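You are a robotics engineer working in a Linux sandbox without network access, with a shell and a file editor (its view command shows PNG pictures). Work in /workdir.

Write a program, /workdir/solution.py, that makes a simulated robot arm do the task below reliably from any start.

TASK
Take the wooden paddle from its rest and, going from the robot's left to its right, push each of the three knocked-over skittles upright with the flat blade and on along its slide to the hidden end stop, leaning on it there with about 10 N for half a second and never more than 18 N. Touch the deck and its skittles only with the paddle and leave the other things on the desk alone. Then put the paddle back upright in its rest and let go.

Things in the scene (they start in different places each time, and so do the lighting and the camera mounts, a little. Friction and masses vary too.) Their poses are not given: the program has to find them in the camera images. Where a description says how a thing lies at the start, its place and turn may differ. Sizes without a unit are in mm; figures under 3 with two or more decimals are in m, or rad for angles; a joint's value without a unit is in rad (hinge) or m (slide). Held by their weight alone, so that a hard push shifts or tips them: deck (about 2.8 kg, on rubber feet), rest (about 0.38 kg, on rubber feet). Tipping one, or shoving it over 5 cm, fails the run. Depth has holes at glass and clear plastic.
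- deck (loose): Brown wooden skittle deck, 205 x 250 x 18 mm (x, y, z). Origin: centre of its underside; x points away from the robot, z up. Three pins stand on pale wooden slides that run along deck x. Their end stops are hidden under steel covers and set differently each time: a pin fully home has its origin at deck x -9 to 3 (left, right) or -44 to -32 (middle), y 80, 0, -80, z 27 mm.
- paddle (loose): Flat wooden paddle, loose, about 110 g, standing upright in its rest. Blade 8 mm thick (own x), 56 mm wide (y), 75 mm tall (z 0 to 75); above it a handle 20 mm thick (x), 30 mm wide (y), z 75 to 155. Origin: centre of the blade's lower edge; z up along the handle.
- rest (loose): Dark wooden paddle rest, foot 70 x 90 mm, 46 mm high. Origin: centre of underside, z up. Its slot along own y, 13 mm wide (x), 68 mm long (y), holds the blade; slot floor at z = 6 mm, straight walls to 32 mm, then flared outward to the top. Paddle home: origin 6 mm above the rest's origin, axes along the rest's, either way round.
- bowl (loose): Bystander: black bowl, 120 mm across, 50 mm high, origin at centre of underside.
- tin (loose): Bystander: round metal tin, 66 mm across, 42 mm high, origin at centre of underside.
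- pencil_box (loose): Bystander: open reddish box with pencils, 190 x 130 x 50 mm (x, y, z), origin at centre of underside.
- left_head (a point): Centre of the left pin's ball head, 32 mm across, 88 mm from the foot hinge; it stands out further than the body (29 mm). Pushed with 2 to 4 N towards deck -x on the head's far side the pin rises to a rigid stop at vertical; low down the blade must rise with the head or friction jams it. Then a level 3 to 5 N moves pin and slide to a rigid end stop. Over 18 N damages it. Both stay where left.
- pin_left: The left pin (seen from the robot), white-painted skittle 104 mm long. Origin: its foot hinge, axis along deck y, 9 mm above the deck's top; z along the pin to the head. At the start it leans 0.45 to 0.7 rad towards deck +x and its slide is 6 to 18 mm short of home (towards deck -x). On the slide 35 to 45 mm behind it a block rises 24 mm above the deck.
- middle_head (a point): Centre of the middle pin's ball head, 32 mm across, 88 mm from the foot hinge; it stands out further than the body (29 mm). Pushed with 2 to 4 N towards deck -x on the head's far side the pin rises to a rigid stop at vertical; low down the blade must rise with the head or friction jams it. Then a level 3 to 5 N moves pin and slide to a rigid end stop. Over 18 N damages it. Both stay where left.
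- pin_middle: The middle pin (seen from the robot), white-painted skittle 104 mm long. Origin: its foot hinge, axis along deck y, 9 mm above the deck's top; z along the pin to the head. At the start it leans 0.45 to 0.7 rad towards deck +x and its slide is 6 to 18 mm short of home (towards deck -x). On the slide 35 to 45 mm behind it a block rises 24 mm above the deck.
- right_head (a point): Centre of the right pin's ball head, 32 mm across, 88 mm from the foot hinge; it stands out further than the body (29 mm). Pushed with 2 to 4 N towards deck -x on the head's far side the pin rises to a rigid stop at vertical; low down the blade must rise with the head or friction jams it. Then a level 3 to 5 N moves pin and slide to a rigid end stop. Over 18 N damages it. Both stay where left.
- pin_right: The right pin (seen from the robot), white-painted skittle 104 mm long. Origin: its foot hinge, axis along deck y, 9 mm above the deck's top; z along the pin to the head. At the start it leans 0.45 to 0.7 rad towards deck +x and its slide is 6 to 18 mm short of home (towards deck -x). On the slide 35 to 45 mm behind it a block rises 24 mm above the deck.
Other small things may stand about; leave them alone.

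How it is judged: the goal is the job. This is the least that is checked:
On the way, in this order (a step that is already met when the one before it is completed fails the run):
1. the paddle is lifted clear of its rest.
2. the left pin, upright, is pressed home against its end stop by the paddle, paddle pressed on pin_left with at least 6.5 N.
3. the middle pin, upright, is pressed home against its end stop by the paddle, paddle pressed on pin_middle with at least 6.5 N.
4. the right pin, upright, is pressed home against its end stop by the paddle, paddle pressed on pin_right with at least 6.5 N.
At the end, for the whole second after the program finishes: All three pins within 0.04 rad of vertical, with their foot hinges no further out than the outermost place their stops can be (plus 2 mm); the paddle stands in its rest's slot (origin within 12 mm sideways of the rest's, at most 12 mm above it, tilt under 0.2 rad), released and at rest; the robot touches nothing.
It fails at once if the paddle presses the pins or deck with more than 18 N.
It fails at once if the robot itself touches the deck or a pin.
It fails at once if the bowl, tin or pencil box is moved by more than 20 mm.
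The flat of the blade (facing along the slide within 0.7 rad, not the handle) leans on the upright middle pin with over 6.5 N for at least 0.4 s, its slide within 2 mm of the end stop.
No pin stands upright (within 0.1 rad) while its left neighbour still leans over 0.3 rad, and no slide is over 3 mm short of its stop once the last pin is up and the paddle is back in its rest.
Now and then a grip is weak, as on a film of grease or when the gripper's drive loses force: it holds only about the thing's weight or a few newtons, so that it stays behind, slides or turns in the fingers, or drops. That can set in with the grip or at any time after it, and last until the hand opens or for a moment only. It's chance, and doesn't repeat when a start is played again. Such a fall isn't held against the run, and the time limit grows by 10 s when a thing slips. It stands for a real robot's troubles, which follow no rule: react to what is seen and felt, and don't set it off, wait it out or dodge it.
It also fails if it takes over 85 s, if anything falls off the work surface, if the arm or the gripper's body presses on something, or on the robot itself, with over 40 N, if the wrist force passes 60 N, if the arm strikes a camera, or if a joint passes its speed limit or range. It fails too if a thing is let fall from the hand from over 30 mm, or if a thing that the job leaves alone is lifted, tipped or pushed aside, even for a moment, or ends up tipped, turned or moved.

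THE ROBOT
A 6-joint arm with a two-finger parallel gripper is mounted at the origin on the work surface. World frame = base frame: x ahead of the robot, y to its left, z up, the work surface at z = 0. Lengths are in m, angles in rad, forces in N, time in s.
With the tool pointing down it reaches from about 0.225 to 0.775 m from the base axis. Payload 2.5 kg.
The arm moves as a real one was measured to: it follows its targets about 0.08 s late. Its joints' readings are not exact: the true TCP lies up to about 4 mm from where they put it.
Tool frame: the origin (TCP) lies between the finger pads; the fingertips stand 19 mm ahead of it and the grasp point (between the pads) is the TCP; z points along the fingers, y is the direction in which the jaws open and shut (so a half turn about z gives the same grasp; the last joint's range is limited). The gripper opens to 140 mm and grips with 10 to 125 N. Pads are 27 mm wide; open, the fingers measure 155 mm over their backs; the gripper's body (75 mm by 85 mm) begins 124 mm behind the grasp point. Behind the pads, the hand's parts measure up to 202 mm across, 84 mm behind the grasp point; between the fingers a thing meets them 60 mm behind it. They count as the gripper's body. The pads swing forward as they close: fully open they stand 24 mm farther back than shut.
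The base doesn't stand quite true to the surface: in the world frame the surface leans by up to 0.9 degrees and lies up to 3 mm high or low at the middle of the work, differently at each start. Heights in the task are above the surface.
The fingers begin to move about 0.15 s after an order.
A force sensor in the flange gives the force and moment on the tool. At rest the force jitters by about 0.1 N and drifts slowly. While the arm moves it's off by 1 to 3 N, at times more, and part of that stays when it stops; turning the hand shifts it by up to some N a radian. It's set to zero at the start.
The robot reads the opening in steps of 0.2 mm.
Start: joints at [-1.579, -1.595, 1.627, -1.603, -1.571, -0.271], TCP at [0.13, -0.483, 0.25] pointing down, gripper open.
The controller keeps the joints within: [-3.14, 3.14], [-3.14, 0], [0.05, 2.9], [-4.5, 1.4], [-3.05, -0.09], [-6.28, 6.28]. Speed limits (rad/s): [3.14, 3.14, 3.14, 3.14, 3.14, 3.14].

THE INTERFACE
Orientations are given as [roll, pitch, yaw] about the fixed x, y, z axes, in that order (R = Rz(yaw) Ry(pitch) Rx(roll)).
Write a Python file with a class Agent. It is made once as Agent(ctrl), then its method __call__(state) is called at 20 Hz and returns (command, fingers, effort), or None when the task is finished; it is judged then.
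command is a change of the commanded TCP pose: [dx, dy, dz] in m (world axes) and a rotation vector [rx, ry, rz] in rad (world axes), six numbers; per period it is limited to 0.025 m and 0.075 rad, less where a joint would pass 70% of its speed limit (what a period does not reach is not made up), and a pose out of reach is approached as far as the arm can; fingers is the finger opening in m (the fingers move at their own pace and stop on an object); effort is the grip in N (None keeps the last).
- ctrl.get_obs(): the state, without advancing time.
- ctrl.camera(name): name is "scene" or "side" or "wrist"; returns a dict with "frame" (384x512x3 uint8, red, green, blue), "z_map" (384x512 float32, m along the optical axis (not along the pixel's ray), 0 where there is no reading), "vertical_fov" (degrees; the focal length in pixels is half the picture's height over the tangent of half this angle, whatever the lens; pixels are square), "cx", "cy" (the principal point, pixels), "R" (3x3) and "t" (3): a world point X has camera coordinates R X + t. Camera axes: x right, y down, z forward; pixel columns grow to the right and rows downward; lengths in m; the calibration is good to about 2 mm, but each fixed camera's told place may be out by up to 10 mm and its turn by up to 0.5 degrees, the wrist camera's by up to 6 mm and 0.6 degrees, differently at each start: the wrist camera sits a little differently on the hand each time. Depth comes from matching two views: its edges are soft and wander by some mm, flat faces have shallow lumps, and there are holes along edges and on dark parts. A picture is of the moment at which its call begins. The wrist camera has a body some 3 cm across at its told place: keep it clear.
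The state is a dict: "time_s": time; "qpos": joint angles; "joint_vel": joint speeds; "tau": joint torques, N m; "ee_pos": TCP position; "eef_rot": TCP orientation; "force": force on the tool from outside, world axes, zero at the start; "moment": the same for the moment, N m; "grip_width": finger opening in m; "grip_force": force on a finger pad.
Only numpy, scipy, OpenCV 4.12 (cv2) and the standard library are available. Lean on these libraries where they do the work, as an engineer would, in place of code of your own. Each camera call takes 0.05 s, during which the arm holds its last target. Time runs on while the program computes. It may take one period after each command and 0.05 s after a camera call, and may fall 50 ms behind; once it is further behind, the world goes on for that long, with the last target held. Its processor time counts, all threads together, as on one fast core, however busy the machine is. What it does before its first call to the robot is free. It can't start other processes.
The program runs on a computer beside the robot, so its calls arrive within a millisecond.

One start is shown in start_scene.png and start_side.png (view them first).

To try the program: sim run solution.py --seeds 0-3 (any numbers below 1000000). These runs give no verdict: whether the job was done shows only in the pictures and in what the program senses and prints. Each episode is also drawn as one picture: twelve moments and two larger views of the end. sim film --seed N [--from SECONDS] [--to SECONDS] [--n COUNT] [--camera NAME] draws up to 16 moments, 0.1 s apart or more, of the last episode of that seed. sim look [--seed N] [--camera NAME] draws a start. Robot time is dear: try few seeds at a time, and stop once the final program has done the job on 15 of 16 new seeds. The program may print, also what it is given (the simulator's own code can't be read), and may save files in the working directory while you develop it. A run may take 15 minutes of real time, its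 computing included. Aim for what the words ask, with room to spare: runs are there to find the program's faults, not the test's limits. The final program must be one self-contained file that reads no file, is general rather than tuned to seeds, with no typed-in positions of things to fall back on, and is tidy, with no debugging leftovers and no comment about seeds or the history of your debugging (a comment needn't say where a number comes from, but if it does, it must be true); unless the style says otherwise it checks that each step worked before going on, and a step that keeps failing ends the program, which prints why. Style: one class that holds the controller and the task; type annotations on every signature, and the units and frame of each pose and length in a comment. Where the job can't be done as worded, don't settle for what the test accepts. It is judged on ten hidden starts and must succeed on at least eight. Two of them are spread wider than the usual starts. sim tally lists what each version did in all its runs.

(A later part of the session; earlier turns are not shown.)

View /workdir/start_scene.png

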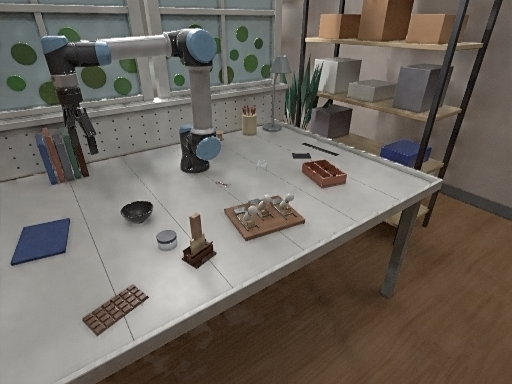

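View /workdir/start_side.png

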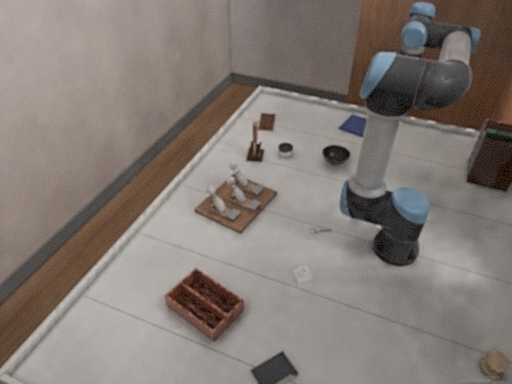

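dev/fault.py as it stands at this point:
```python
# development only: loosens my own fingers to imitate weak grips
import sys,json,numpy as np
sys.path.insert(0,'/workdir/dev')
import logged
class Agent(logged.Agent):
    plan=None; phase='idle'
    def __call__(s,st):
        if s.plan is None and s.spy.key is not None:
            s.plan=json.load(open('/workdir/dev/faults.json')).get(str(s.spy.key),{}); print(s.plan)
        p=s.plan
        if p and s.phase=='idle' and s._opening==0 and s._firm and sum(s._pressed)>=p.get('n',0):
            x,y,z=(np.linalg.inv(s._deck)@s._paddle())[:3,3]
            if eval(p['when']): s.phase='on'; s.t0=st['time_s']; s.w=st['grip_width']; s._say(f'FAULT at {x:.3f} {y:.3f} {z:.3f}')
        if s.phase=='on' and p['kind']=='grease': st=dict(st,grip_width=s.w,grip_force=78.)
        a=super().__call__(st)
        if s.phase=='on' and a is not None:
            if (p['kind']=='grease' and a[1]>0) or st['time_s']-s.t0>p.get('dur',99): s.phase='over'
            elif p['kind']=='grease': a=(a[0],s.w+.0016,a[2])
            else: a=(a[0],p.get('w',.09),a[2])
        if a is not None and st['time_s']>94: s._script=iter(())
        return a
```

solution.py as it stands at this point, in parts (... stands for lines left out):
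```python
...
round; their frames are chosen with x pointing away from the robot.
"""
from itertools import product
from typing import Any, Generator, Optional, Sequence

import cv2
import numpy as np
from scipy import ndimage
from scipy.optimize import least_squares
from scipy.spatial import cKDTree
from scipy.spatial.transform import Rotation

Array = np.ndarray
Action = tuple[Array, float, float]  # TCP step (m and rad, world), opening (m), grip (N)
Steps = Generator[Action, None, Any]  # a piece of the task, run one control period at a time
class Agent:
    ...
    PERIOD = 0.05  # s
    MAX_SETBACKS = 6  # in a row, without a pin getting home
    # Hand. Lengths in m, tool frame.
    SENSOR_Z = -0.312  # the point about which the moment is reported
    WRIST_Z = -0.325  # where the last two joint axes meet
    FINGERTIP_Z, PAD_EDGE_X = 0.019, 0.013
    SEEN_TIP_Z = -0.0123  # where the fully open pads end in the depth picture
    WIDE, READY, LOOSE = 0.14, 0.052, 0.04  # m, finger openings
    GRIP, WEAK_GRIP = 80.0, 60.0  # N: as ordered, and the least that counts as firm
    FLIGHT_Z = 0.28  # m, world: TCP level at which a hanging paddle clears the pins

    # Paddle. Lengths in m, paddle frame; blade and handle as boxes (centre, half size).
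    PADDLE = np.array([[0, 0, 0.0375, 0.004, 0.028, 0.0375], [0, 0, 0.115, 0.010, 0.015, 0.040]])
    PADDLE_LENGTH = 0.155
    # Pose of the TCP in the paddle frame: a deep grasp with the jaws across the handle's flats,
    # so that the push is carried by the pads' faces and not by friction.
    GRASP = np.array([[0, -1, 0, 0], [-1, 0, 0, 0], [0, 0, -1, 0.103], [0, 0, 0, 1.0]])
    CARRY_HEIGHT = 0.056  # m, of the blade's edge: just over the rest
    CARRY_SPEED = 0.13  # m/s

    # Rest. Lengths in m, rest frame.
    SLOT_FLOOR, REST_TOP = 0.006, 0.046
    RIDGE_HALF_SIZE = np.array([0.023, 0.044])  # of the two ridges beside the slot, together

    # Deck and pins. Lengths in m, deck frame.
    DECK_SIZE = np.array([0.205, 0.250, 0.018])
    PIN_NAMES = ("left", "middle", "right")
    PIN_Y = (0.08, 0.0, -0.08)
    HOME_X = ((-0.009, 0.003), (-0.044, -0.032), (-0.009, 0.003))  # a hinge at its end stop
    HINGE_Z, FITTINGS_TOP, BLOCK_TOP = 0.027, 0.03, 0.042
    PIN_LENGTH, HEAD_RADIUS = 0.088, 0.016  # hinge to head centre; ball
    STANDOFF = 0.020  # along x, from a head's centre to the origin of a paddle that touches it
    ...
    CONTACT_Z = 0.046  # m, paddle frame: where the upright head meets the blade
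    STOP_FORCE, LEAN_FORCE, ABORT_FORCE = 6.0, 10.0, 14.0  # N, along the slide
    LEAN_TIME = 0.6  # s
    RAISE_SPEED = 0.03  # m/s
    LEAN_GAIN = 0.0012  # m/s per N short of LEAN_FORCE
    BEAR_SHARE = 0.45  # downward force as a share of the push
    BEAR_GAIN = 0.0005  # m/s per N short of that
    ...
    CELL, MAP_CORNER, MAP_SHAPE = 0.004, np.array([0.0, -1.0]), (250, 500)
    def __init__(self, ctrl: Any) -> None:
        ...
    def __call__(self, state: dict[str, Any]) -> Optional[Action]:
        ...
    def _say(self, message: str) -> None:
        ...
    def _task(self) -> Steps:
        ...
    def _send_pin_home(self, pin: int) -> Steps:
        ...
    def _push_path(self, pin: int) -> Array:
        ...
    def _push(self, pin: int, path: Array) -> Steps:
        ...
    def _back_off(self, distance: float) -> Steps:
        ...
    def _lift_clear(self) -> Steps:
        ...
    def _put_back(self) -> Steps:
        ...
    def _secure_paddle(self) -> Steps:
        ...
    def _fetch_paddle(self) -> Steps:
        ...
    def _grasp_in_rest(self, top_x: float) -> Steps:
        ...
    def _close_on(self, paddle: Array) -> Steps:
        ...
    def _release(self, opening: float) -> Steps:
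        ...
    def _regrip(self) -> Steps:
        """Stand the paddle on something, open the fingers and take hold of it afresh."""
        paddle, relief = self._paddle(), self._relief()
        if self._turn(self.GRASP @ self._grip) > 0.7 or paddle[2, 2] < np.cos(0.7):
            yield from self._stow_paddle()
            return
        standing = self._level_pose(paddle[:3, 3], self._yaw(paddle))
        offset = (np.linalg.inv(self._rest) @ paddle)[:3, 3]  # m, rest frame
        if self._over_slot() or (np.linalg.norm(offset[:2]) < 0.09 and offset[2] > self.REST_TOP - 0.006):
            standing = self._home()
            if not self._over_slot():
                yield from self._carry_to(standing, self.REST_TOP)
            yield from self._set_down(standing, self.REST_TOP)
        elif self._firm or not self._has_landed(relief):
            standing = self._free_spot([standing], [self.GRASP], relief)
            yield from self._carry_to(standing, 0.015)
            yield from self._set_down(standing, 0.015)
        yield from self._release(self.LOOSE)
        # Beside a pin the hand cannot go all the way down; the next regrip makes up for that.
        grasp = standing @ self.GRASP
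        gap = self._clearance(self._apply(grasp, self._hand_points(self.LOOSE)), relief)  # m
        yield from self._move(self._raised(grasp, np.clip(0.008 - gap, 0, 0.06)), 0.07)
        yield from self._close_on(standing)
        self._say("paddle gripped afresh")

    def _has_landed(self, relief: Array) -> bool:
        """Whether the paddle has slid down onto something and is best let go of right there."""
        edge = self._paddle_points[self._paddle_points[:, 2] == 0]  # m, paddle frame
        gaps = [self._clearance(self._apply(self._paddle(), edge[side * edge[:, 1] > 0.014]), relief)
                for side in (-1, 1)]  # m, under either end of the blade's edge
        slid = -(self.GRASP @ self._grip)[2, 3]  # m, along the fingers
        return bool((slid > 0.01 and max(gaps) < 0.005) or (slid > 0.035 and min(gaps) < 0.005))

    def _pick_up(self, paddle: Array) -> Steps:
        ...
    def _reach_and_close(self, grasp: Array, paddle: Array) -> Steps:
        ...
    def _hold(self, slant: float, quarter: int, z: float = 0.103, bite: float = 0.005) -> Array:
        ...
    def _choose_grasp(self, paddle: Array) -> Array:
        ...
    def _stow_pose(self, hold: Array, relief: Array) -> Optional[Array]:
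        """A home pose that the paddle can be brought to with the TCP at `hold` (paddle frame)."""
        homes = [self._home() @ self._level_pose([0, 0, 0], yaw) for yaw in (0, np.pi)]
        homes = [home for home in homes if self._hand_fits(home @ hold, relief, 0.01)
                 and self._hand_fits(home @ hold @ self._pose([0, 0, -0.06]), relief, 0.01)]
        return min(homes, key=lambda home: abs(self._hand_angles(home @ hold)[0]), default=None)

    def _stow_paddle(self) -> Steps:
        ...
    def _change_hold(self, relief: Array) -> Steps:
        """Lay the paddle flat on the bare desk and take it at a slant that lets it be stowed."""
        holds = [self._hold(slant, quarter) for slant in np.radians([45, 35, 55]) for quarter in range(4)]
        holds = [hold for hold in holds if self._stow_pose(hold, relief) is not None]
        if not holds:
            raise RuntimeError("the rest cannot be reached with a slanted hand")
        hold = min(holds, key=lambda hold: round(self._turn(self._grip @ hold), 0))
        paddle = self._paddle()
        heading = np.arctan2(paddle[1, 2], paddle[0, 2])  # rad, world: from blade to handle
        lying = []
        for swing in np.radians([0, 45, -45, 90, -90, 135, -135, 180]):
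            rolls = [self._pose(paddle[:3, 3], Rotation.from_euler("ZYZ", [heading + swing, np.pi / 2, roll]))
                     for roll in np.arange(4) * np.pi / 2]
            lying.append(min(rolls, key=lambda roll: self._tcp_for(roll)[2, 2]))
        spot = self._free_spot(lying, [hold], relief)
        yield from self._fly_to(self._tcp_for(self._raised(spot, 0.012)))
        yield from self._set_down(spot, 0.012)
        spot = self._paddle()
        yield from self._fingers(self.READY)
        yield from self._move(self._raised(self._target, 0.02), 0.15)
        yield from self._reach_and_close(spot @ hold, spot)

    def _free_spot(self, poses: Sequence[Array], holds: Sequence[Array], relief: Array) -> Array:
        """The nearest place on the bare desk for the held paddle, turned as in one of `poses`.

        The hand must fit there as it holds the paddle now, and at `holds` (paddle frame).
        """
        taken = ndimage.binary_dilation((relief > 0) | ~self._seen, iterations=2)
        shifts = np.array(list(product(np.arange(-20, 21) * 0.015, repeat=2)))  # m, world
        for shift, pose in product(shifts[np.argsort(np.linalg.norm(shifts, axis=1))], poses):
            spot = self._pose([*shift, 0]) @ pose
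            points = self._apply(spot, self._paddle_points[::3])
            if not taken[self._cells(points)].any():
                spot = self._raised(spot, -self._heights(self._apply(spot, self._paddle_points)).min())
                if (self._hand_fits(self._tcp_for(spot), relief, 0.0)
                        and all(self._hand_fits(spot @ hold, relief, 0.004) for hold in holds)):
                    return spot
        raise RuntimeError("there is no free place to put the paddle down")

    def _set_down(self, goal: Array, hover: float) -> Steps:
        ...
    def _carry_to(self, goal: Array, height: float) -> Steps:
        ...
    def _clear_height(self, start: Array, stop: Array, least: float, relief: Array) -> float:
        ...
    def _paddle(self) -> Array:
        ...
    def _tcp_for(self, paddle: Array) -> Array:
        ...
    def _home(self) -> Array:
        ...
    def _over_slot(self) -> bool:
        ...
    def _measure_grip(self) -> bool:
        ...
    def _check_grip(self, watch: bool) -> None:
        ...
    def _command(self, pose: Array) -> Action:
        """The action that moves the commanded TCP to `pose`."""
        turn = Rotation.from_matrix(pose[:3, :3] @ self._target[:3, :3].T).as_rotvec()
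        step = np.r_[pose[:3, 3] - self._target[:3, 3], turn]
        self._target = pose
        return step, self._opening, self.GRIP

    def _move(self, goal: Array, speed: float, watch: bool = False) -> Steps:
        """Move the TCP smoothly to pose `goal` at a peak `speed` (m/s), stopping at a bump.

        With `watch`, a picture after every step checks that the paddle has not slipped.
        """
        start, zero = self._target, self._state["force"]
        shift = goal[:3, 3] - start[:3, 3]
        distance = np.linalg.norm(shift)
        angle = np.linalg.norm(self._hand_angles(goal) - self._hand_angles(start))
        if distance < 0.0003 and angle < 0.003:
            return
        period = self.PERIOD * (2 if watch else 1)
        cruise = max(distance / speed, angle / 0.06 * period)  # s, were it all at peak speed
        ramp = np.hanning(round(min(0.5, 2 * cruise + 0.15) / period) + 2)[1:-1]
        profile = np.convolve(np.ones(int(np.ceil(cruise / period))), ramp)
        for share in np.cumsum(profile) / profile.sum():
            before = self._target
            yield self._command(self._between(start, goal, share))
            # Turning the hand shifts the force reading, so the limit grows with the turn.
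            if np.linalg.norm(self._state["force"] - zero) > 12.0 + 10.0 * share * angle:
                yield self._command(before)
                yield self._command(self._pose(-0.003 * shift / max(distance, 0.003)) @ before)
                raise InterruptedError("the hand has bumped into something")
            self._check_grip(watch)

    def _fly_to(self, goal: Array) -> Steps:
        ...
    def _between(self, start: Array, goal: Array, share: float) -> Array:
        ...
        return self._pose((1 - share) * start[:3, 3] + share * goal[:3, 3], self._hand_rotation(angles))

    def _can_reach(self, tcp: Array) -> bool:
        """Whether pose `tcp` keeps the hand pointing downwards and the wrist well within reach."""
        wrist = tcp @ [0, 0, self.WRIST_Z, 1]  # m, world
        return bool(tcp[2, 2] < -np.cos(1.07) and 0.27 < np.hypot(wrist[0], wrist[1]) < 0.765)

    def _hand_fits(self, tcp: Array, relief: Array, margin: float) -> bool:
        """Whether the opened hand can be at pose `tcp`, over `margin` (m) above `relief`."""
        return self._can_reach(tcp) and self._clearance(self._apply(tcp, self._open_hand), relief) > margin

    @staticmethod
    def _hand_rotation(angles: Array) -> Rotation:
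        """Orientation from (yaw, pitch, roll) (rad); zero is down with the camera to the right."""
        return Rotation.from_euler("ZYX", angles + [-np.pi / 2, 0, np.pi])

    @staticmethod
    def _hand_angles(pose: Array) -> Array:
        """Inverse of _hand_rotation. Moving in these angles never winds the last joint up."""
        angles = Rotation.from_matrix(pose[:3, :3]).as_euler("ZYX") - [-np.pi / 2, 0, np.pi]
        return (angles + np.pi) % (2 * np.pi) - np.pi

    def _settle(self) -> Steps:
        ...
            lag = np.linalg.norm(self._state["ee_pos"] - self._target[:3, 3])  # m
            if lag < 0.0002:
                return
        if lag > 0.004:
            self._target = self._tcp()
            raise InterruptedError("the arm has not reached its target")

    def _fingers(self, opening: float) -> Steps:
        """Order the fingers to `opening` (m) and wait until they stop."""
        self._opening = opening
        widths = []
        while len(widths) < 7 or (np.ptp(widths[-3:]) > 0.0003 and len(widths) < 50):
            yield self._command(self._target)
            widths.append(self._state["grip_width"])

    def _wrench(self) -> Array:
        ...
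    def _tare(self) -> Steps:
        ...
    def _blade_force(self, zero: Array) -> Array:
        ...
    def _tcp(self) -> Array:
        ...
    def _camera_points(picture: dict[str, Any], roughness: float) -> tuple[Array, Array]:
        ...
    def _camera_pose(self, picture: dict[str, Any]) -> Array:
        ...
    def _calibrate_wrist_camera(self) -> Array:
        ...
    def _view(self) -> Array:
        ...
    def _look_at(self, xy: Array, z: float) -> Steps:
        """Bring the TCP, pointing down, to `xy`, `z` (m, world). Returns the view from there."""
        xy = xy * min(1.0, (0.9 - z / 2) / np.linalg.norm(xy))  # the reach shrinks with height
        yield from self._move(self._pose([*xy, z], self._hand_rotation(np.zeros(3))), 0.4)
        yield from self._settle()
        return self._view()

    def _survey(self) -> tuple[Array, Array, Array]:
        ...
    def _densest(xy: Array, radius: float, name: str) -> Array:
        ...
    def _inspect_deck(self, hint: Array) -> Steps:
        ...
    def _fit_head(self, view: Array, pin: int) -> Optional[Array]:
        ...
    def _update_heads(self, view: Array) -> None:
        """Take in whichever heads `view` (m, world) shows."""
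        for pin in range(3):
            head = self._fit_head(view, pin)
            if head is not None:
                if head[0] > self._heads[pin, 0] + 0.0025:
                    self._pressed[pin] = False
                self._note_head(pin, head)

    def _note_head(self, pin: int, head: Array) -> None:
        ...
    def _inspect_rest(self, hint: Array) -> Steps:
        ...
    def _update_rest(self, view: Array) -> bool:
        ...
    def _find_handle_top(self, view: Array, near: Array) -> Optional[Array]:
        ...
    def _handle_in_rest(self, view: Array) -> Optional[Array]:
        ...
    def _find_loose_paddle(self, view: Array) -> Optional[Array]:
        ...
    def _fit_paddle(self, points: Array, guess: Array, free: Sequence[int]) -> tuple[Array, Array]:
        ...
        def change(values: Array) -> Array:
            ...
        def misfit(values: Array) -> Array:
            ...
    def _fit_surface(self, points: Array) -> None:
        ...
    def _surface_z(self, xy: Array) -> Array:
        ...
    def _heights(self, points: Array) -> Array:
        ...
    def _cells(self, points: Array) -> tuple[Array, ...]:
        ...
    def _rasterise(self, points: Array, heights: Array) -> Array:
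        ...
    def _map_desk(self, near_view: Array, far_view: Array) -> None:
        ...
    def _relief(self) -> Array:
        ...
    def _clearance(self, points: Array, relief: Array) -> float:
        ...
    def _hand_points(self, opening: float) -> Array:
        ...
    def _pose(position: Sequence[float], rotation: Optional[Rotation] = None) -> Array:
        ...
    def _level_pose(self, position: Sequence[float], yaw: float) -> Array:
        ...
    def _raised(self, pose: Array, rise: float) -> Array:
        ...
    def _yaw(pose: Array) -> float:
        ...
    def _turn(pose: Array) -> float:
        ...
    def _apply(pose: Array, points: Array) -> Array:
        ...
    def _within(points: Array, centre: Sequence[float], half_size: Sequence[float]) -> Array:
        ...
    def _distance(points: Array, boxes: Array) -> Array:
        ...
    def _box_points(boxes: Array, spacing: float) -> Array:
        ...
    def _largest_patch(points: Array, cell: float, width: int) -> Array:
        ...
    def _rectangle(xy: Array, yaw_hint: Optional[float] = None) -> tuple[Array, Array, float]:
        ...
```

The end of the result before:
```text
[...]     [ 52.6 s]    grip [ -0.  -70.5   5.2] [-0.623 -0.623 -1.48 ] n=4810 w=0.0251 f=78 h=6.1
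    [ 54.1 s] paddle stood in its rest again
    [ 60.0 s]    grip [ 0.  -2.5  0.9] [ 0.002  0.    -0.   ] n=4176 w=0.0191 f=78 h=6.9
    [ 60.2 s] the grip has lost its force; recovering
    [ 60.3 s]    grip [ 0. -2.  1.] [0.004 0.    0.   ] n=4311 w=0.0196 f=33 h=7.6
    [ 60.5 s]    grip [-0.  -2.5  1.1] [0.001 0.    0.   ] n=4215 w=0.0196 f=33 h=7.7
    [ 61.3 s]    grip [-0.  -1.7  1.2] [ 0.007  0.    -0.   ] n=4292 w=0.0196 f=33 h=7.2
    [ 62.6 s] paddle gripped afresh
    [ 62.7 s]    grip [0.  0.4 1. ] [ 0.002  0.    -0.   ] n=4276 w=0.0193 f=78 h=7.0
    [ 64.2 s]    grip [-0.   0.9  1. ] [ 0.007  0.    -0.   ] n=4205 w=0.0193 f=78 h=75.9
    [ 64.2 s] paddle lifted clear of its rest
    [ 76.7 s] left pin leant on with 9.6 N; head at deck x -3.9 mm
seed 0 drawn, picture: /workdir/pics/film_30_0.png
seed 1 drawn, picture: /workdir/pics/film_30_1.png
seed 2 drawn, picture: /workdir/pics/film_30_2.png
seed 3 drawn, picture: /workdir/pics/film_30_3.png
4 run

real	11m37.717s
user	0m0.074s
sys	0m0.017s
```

```bash
cd /workdir; sim film --seed 3 --from 22 --to 59.5 --n 16 --camera side;  sim film --seed 2 --from 37 --to 46 --n 8 --camera wrist
```

```text
picture: /workdir/pics/part_2_3.png
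picture: /workdir/pics/part_3_2.png
```

View /workdir/pics/part_2_3.png

View /workdir/pics/part_3_2.png

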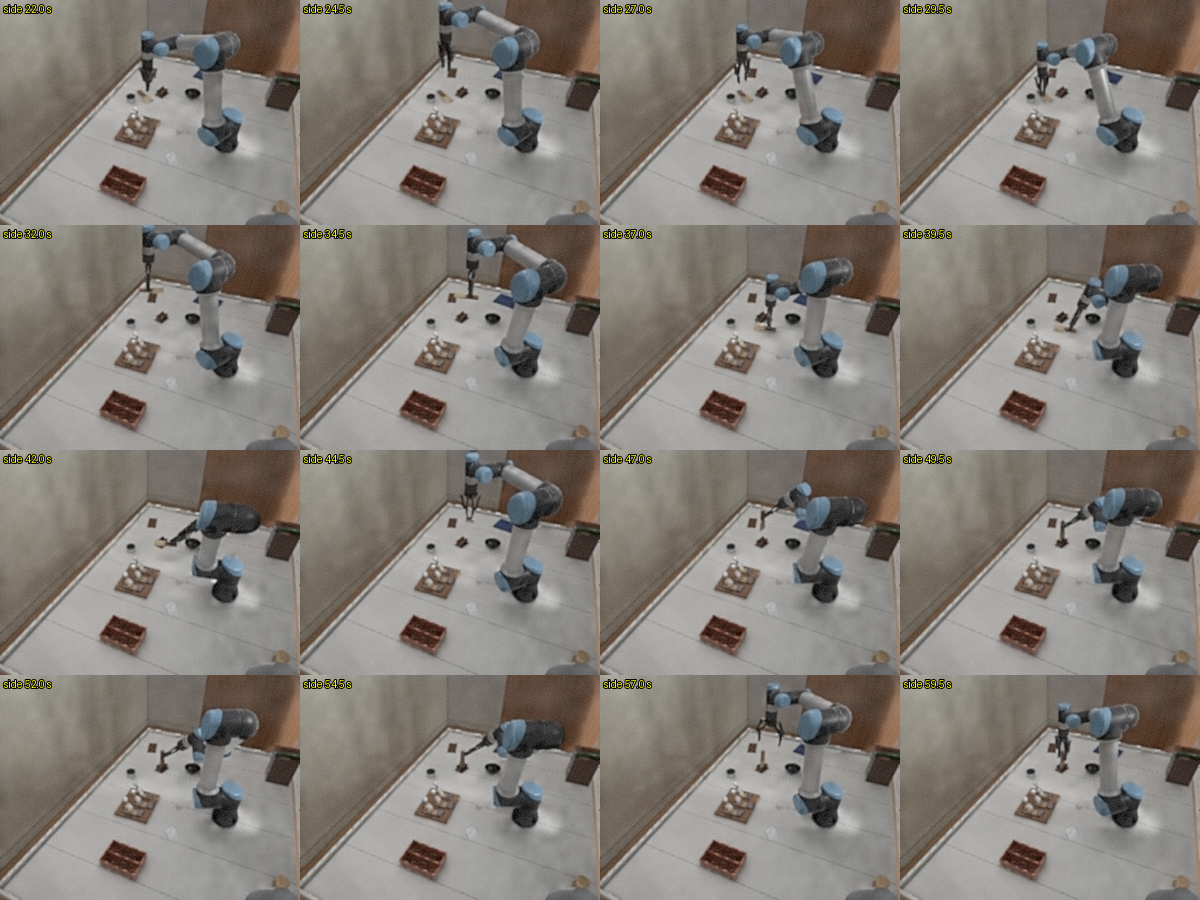

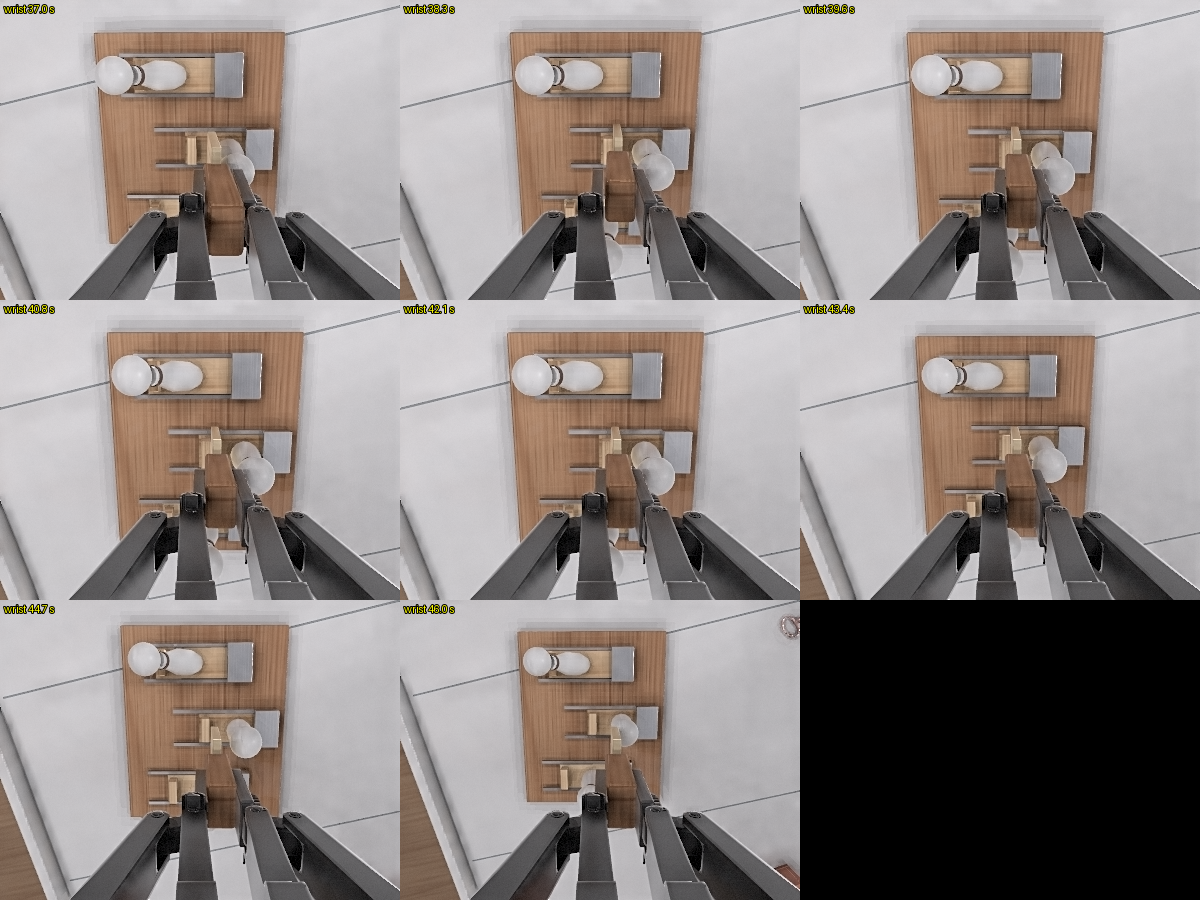

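```bash
cd /workdir; python3 - <<'E'
s=open('solution.py').read()
def rep(a,b):
    global s
    assert s.count(a)==1,(a,s.count(a)); s=s.replace(a,b)
def between(a,b,new):
    global s
    i=s.index(a); j=s.index(b,i); s=s[:i]+new+s[j:]
between("    def _move(self","    def _hand_fits",'''    def _move(self, goal: Array, speed: float, watch: bool = False, via: Sequence[Array] = ()) -> Steps:
        """Move the TCP smoothly to pose `goal` at a peak `speed` (m/s), stopping at a bump.

        The corners at the poses `via` are rounded. With `watch`, a picture after every step
        checks that the paddle has not slipped.
        """
        nodes = np.array([self._coordinates(pose) for pose in (self._target, *via, goal)])
        legs = np.diff(nodes, axis=0)
        period = self.PERIOD * (2 if watch else 1)
        ticks = np.maximum(np.linalg.norm(legs[:, :3], axis=1) / (speed * period),
                           np.linalg.norm(legs[:, 3:], axis=1) / self.TURN_STEP)
        if ticks.sum() < 0.03:
            return
        counts = np.ceil(ticks).astype(int)
        steps = np.repeat(legs / np.maximum(counts, 1)[:, None], counts, axis=0)
        ramp = np.hanning(round(min(0.5 / period, 2 * ticks.sum() + 0.15 / period)) + 2)[1:-1]
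        steps = signal.convolve2d(steps, ramp[:, None] / ramp.sum())
        zero = self._state["force"]
        for step, here in zip(steps, nodes[0] + np.cumsum(steps, axis=0)):
            yield self._command(self._hand_pose(here))
            # Turning the hand shifts the force reading, so the limit grows with the turn.
            limit = 12.0 + 10.0 * np.linalg.norm(here[3:] - nodes[0, 3:])  # N
            if np.linalg.norm(self._state["force"] - zero) > limit:
                for back in (1, 2):
                    yield self._command(self._hand_pose(here - back * step))
                raise InterruptedError("the hand has bumped into something")
            self._check_grip(watch)

    def _fly_to(self, goal: Array) -> Steps:
        """Move the TCP to pose `goal`: up, across well over everything in the way, and down."""
        points = self._open_hand  # m, tool frame
        if self._opening == 0:
            points = np.vstack([points, self._apply(self._grip, self._paddle_points)])
        relief = self._relief()
        ends = np.array([self._coordinates(self._target), self._coordinates(goal)])
        ends[:, 2] = ends[:, 2].max()
        route = [ends[0], ends[1]]
        if not all(self._can_reach(self._hand_pose(node)) for node in np.linspace(*ends, 9)):
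            route[1:1] = ends * [1, 1, 1, 1, 0, 0]  # cross over with the hand pointing down
        gap = min(self._clearance(self._apply(self._hand_pose(node), points), relief)
                  for leg in zip(route, route[1:]) for node in np.linspace(*leg, 25))  # m
        via = [self._raised(self._hand_pose(node), max(0.0, 0.035 - gap)) for node in route]
        yield from self._move(goal, 0.25, via=via)
        yield from self._settle()

    def _can_reach(self, tcp: Array) -> bool:
        """Whether pose `tcp` keeps the hand pointing downwards and the wrist well within reach."""
        x, y, z, _ = tcp @ [0, 0, self.WRIST_Z, 1]  # m, world
        stretch = np.hypot(np.hypot(x, y) - 0.06, z - self.SHOULDER_Z)  # m, roughly that of the arm
        return bool(tcp[2, 2] < -np.cos(1.07) and np.hypot(x, y) > 0.27 and stretch < 0.78)

''')
between("    @staticmethod\n    def _hand_rotation","    def _fingers",'''    def _hand_pose(self, coordinates: Sequence[float]) -> Array:
        """TCP pose from x, y, z (m, world) and yaw, pitch, roll (rad) away from HAND_DOWN."""
        return self._pose(coordinates[:3], Rotation.from_euler("ZYX", coordinates[3:] + self.HAND_DOWN))

    def _coordinates(self, tcp: Array) -> Array:
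        """Inverse of _hand_pose. Moving in these coordinates never winds the last joint up."""
        angles = Rotation.from_matrix(tcp[:3, :3]).as_euler("ZYX") - self.HAND_DOWN
        return np.r_[tcp[:3, 3], (angles + np.pi) % (2 * np.pi) - np.pi]

    def _settle(self) -> Steps:
        """Wait for the arm to reach its target, making up for any steps that it has dropped."""
        for _ in range(10):
            yield self._command(self._target)
            error = np.linalg.inv(self._target) @ self._tcp()
            lag = np.linalg.norm(error[:3, 3]) + 0.2 * self._turn(error)  # m
            if lag < 0.0003:
                return
        if lag > 0.003:
            goal, self._target = self._target, self._tcp()
            yield from self._move(goal, 0.05)

''')
rep("from scipy import ndimage\n","from scipy import ndimage, signal\n")
rep("    FLIGHT_Z = 0.28  # m, world: TCP level at which a hanging paddle clears the pins\n","""    # Yaw, pitch and roll (rad, world) of the hand pointing down, its camera on the right.
    HAND_DOWN = np.array([-np.pi / 2, 0, np.pi])
    TURN_STEP = 0.065  # rad per command, at most
    SHOULDER_Z = 0.16  # m, world
""")
rep("abs(self._hand_angles(home @ hold)[0])","abs(self._coordinates(home @ hold)[3])")
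rep("self._pose([*xy, z], self._hand_rotation(np.zeros(3)))","self._hand_pose([*xy, z, 0, 0, 0])")
rep("CARRY_SPEED = 0.13","CARRY_SPEED = 0.14")
rep('''        if self._turn(self.GRASP @ self._grip) > 0.7 or paddle[2, 2] < np.cos(0.7):
            yield from self._stow_paddle()
            return
''','''        if self._turn(self.GRASP @ self._grip) > 0.7 or paddle[2, 2] < np.cos(0.7):
            yield from self._regrip_askew(relief)
            return
''')
rep('''    def _has_landed(''','''    def _regrip_askew(self, relief: Array) -> Steps:
        """Renew a weak hold on a paddle that has hardly been lifted; otherwise stow it."""
        gap = self._clearance(self._apply(self._paddle(), self._paddle_points), relief)  # m
        if self._firm or gap > 0.012 or self._paddle()[2, 2] > np.cos(0.7):
            yield from self._stow_paddle()
            return
        room = self._clearance(self._apply(self._target, self._open_hand), relief) - 0.004  # m
        yield from self._move(self._raised(self._target, -max(min(gap, room), 0.0)), 0.03)
        yield from self._fingers(self.READY)
        yield from self._close_on(self._paddle())

    def _has_landed(''')
rep("bool((slid > 0.01 and max(gaps) < 0.005) or","bool(max(gaps) < (0.005 if slid > 0.01 else 0.002) or")
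between("        for shift, pose in product(shifts",'        raise RuntimeError("there is no free','''        paddle = self._paddle()
        # s: roughly how long it takes to get to each of the poses, shifted by each of the shifts
        times = np.add.outer([self._turn(np.linalg.inv(paddle) @ pose) / 1.3 for pose in poses],
                             np.linalg.norm(shifts, axis=1) / 0.2)
        for pose, shift in zip(*np.unravel_index(np.argsort(times, axis=None), times.shape)):
            spot = self._pose([*shifts[shift], 0]) @ poses[pose]
            if taken[self._cells(self._apply(spot, self._paddle_points[::3]))].any():
                continue
            spot = self._raised(spot, -self._heights(self._apply(spot, self._paddle_points)).min())
            if not (self._hand_fits(self._tcp_for(spot), relief, 0.0)
                    and all(self._hand_fits(spot @ hold, relief, 0.004) for hold in holds)):
                continue
            # An upright paddle is not taken over the pins to get there.
            if spot[2, 2] < 0.5 or self._clear_height(paddle[:2, 3], spot, 0.0, relief) < 0.1:
                return spot
''')
rep("self._heads[pin, 0] + 0.0025","self._heads[pin, 0] + 0.002")
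open('solution.py','w').write(s)
E
cat > dev/faults.json <<'E'
{"307144":{"kind":"drop","dur":1.0,"w":0.13,"when":"-0.3<y<-0.2"},
 "312792":{"kind":"drop","n":1,"dur":1.0,"w":0.13,"when":"0.01<y<0.05"},
 "318059":{"kind":"grease","n":1,"when":"0.01<y<0.05"},
 "322631":{"kind":"grease","n":3,"when":"y<-0.14 and x<0.03"}}
E
rm -rf data/r_*; time sim run dev/fault.py --seeds 3-6
```

```text
seed 3: ran (85.41 s, 0.16 s of it while the program computed)
  peaks (forces smoothed over 0.04 s; joint_speed as a share of its limit): {'wrist_N': 9.73, 'joint_speed': 0.59}
  printed:
    {'kind': 'drop', 'dur': 1.0, 'w': 0.13, 'when': '-0.3<y<-0.2'}
    [  7.5 s]    grip [ 0. -1.  1.] [-0.001  0.     0.   ] n=4312 w=0.0193 f=78 h=7.0
    [  9.0 s]    grip [ 0.  -0.2  1. ] [ 0.005 -0.    -0.   ] n=4173 w=0.0193 f=78 h=76.0
    [  9.0 s] paddle lifted clear of its rest
    [ 10.9 s] FAULT at 0.032 -0.287 0.055
    [ 11.3 s] the fingers have moved on the paddle; recovering
    [ 11.4 s]    grip [  0.  -10.2 -50.4] [-0.141 -0.     0.   ] n=1362 w=0.0791 f=0 h=4.7
    [ 14.3 s] paddle gripped afresh
    [ 15.9 s] picking the paddle up at [ 0.483 -0.161  0.006] m
    [ 20.6 s]    grip [   0.  -101.3   59.6] [-1.019  1.019  1.319] n=7147 w=0.0255 f=80 h=10.9
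    [ 22.1 s]    grip [   0.  -102.    59.3] [-1.017  1.017  1.32 ] n=7107 w=0.0255 f=79 h=24.3
    [ 23.7 s]    grip [   0.  -102.4   59. ] [-1.016  1.016  1.321] n=7134 w=0.0255 f=79 h=13.3
    [ 26.7 s]    grip [  0.  -79.5  23. ] [-0.741  0.741  1.441] n=6062 w=0.0253 f=80 h=11.3
    [ 30.3 s]    grip [ -0.  -81.3  21.5] [-0.739  0.739  1.442] n=6061 w=0.0253 f=79 h=54.6
    [ 34.6 s]    grip [  0.  -81.8  22. ] [-0.742  0.742  1.44 ] n=5192 w=0.0253 f=79 h=4.6
    [ 36.1 s] paddle stood in its rest again
    [ 42.3 s]    grip [ 0.  -1.4  1.1] [ 0.005  0.    -0.   ] n=4235 w=0.0191 f=78 h=7.0
    [ 43.9 s]    grip [-0.  -1.5  1. ] [ 0.005 -0.    -0.   ] n=4126 w=0.0191 f=78 h=75.9
    [ 43.9 s] paddle lifted clear of its rest
    [ 55.9 s] left pin leant on with 9.6 N; head at deck x -3.9 mm
    [ 64.8 s] middle pin leant on with 9.6 N; head at deck x -35.4 mm
    [ 74.4 s] right pin leant on with 9.6 N; head at deck x -7.0 mm
    [ 78.0 s]    grip [-0.  -1.2  1. ] [ 0.008 -0.     0.   ] n=4155 w=0.0191 f=79 h=56.0
    [ 82.0 s]    grip [ 0.  -1.5  1. ] [ 0.004 -0.     0.   ] n=4261 w=0.0191 f=79 h=7.4
    [ 84.1 s] done; the paddle is back, tilted 0.02 rad
    key 307144
seed 4: ran (60.33 s, 0.07 s of it while the program computed)
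  peaks (forces smoothed over 0.04 s; joint_speed as a share of its limit): {'wrist_N': 9.82, 'joint_speed': 0.35}
  printed:
    {'kind': 'drop', 'n': 1, 'dur': 1.0, 'w': 0.13, 'when': '0.01<y<0.05'}
    [  7.0 s]    grip [-0.   0.4  1.3] [-0.01 -0.   -0.  ] n=4003 w=0.0193 f=78 h=7.3
    [  8.5 s]    grip [-0.   1.3  1.3] [-0.004  0.     0.   ] n=3922 w=0.0193 f=78 h=76.0
    [  8.5 s] paddle lifted clear of its rest
    [ 19.9 s] left pin leant on with 9.6 N; head at deck x -1.3 mm
    [ 21.0 s] FAULT at 0.054 0.040 0.055
    [ 21.4 s] the fingers have moved on the paddle; recovering
    [ 21.5 s]    grip [ -0.    5.3 -35.2] [-0.033  0.    -0.   ] n=2490 w=0.0791 f=0 h=19.5
    [ 23.9 s] paddle gripped afresh
    [ 23.9 s]    grip [  0.    5.8 -21.3] [ 0.001 -0.    -0.   ] n=2985 w=0.0184 f=78 h=20.1
    [ 23.9 s]    leg raised to 0.030 at [0.131 0.018]
    [ 23.9 s]    leg raised to 0.030 at [0.131 0.018]
    [ 25.7 s]    grip [ -0.    6.8 -21.3] [0.012 0.    0.   ] n=2917 w=0.0184 f=78 h=29.6
    [ 27.9 s]    grip [ -0.    6.6 -21.4] [ 0.009  0.    -0.   ] n=3022 w=0.0184 f=78 h=2.3
    [ 29.8 s] paddle gripped afresh
    [ 29.9 s]    grip [-0.  -0.8  1.7] [-0.014 -0.    -0.   ] n=4090 w=0.0193 f=78 h=1.9
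    [ 39.8 s] middle pin leant on with 9.7 N; head at deck x -38.8 mm
    [ 50.0 s] right pin leant on with 9.6 N; head at deck x -8.5 mm
    [ 53.1 s]    grip [ 0.  -0.3  1.9] [-0.01  0.    0.  ] n=3944 w=0.0191 f=79 h=56.2
    [ 56.9 s]    grip [-0.  -0.3  1.9] [-0.012  0.     0.   ] n=4020 w=0.0191 f=79 h=7.5
    [ 59.0 s] done; the paddle is back, tilted 0.01 rad
    key 312792
seed 5: ran (62.7 s)
  peaks (forces smoothed over 0.04 s; joint_speed as a share of its limit): {'wrist_N': 9.75, 'joint_speed': 0.41}
  printed:
    {'kind': 'grease', 'n': 1, 'when': '0.01<y<0.05'}
    [  7.8 s]    grip [ 0.  -0.1  0.6] [ 0.005  0.    -0.   ] n=3895 w=0.0193 f=78 h=6.5
    [  9.3 s]    grip [-0.   0.4  0.5] [0.01 0.   0.  ] n=3735 w=0.0193 f=78 h=75.8
    [  9.3 s] paddle lifted clear of its rest
    [ 22.9 s] left pin leant on with 9.6 N; head at deck x -5.2 mm
    [ 23.9 s] FAULT at 0.049 0.040 0.056
    [ 24.3 s] the paddle has slipped; recovering
    [ 24.4 s]    grip [ -0.    6.9 -31.1] [ 0.219  0.    -0.   ] n=1787 w=0.0191 f=78 h=24.3
    [ 26.4 s] paddle gripped afresh
    [ 26.9 s]    grip [  0.   -4.3 -26.5] [-0.012 -0.     0.   ] n=2790 w=0.0182 f=78 h=18.8
    [ 26.9 s]    leg raised to 0.029 at [0.138 0.019]
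    [ 26.9 s]    leg raised to 0.029 at [0.138 0.019]
    [ 28.6 s]    grip [  0.   -3.1 -26.5] [-0.002  0.    -0.   ] n=2737 w=0.0182 f=78 h=29.2
    [ 30.8 s]    grip [  0.   -5.  -26.5] [-0.018 -0.     0.   ] n=2781 w=0.0182 f=78 h=1.5
    [ 32.8 s] paddle gripped afresh
    [ 32.9 s]    grip [0.  0.3 0.9] [ 0.001 -0.    -0.   ] n=3895 w=0.0193 f=78 h=1.3
    [ 41.0 s] middle pin leant on with 9.6 N; head at deck x -31.4 mm
    [ 50.7 s] right pin leant on with 9.6 N; head at deck x -2.5 mm
    [ 55.1 s]    grip [-0.   1.5  1.1] [0.01 0.   0.  ] n=3796 w=0.0191 f=79 h=56.1
    [ 59.3 s]    grip [-0.   0.9  0.9] [ 0.006 -0.    -0.   ] n=3940 w=0.0191 f=79 h=6.8
    [ 61.4 s] done; the paddle is back, tilted 0.02 rad
    key 318059
seed 6: ran (47.25 s)
  peaks (forces smoothed over 0.04 s; joint_speed as a share of its limit): {'wrist_N': 9.68, 'joint_speed': 0.34}
  printed:
    {'kind': 'grease', 'n': 3, 'when': 'y<-0.14 and x<0.03'}
    [  6.6 s]    grip [ 0.  -1.2  0.5] [-0.005 -0.     0.   ] n=4369 w=0.0193 f=78 h=6.4
    [  8.2 s]    grip [ 0.  -0.8  0.4] [-0.002  0.     0.   ] n=4283 w=0.0193 f=78 h=75.9
    [  8.2 s] paddle lifted clear of its rest
    [ 19.2 s] left pin leant on with 9.6 N; head at deck x -3.0 mm
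    [ 28.1 s] middle pin leant on with 9.6 N; head at deck x -35.0 mm
    [ 37.9 s] right pin leant on with 9.7 N; head at deck x -0.7 mm
    [ 39.8 s]    grip [-0.  -0.8  0.4] [-0.001  0.     0.   ] n=4239 w=0.0191 f=78 h=56.1
    [ 43.9 s]    grip [-0.  -0.9  0.5] [-0.002 -0.    -0.   ] n=4269 w=0.0191 f=79 h=6.7
    [ 45.9 s] done; the paddle is back, tilted 0.03 rad
    key 322631
seed 3 drawn, picture: /workdir/pics/film_34_3.png
seed 4 drawn, picture: /workdir/pics/film_34_4.png
seed 5 drawn, picture: /workdir/pics/film_34_5.png
seed 6 drawn, picture: /workdir/pics/film_34_6.png
4 run

real	8m10.154s
user	0m0.059s
sys	0m0.039s
```

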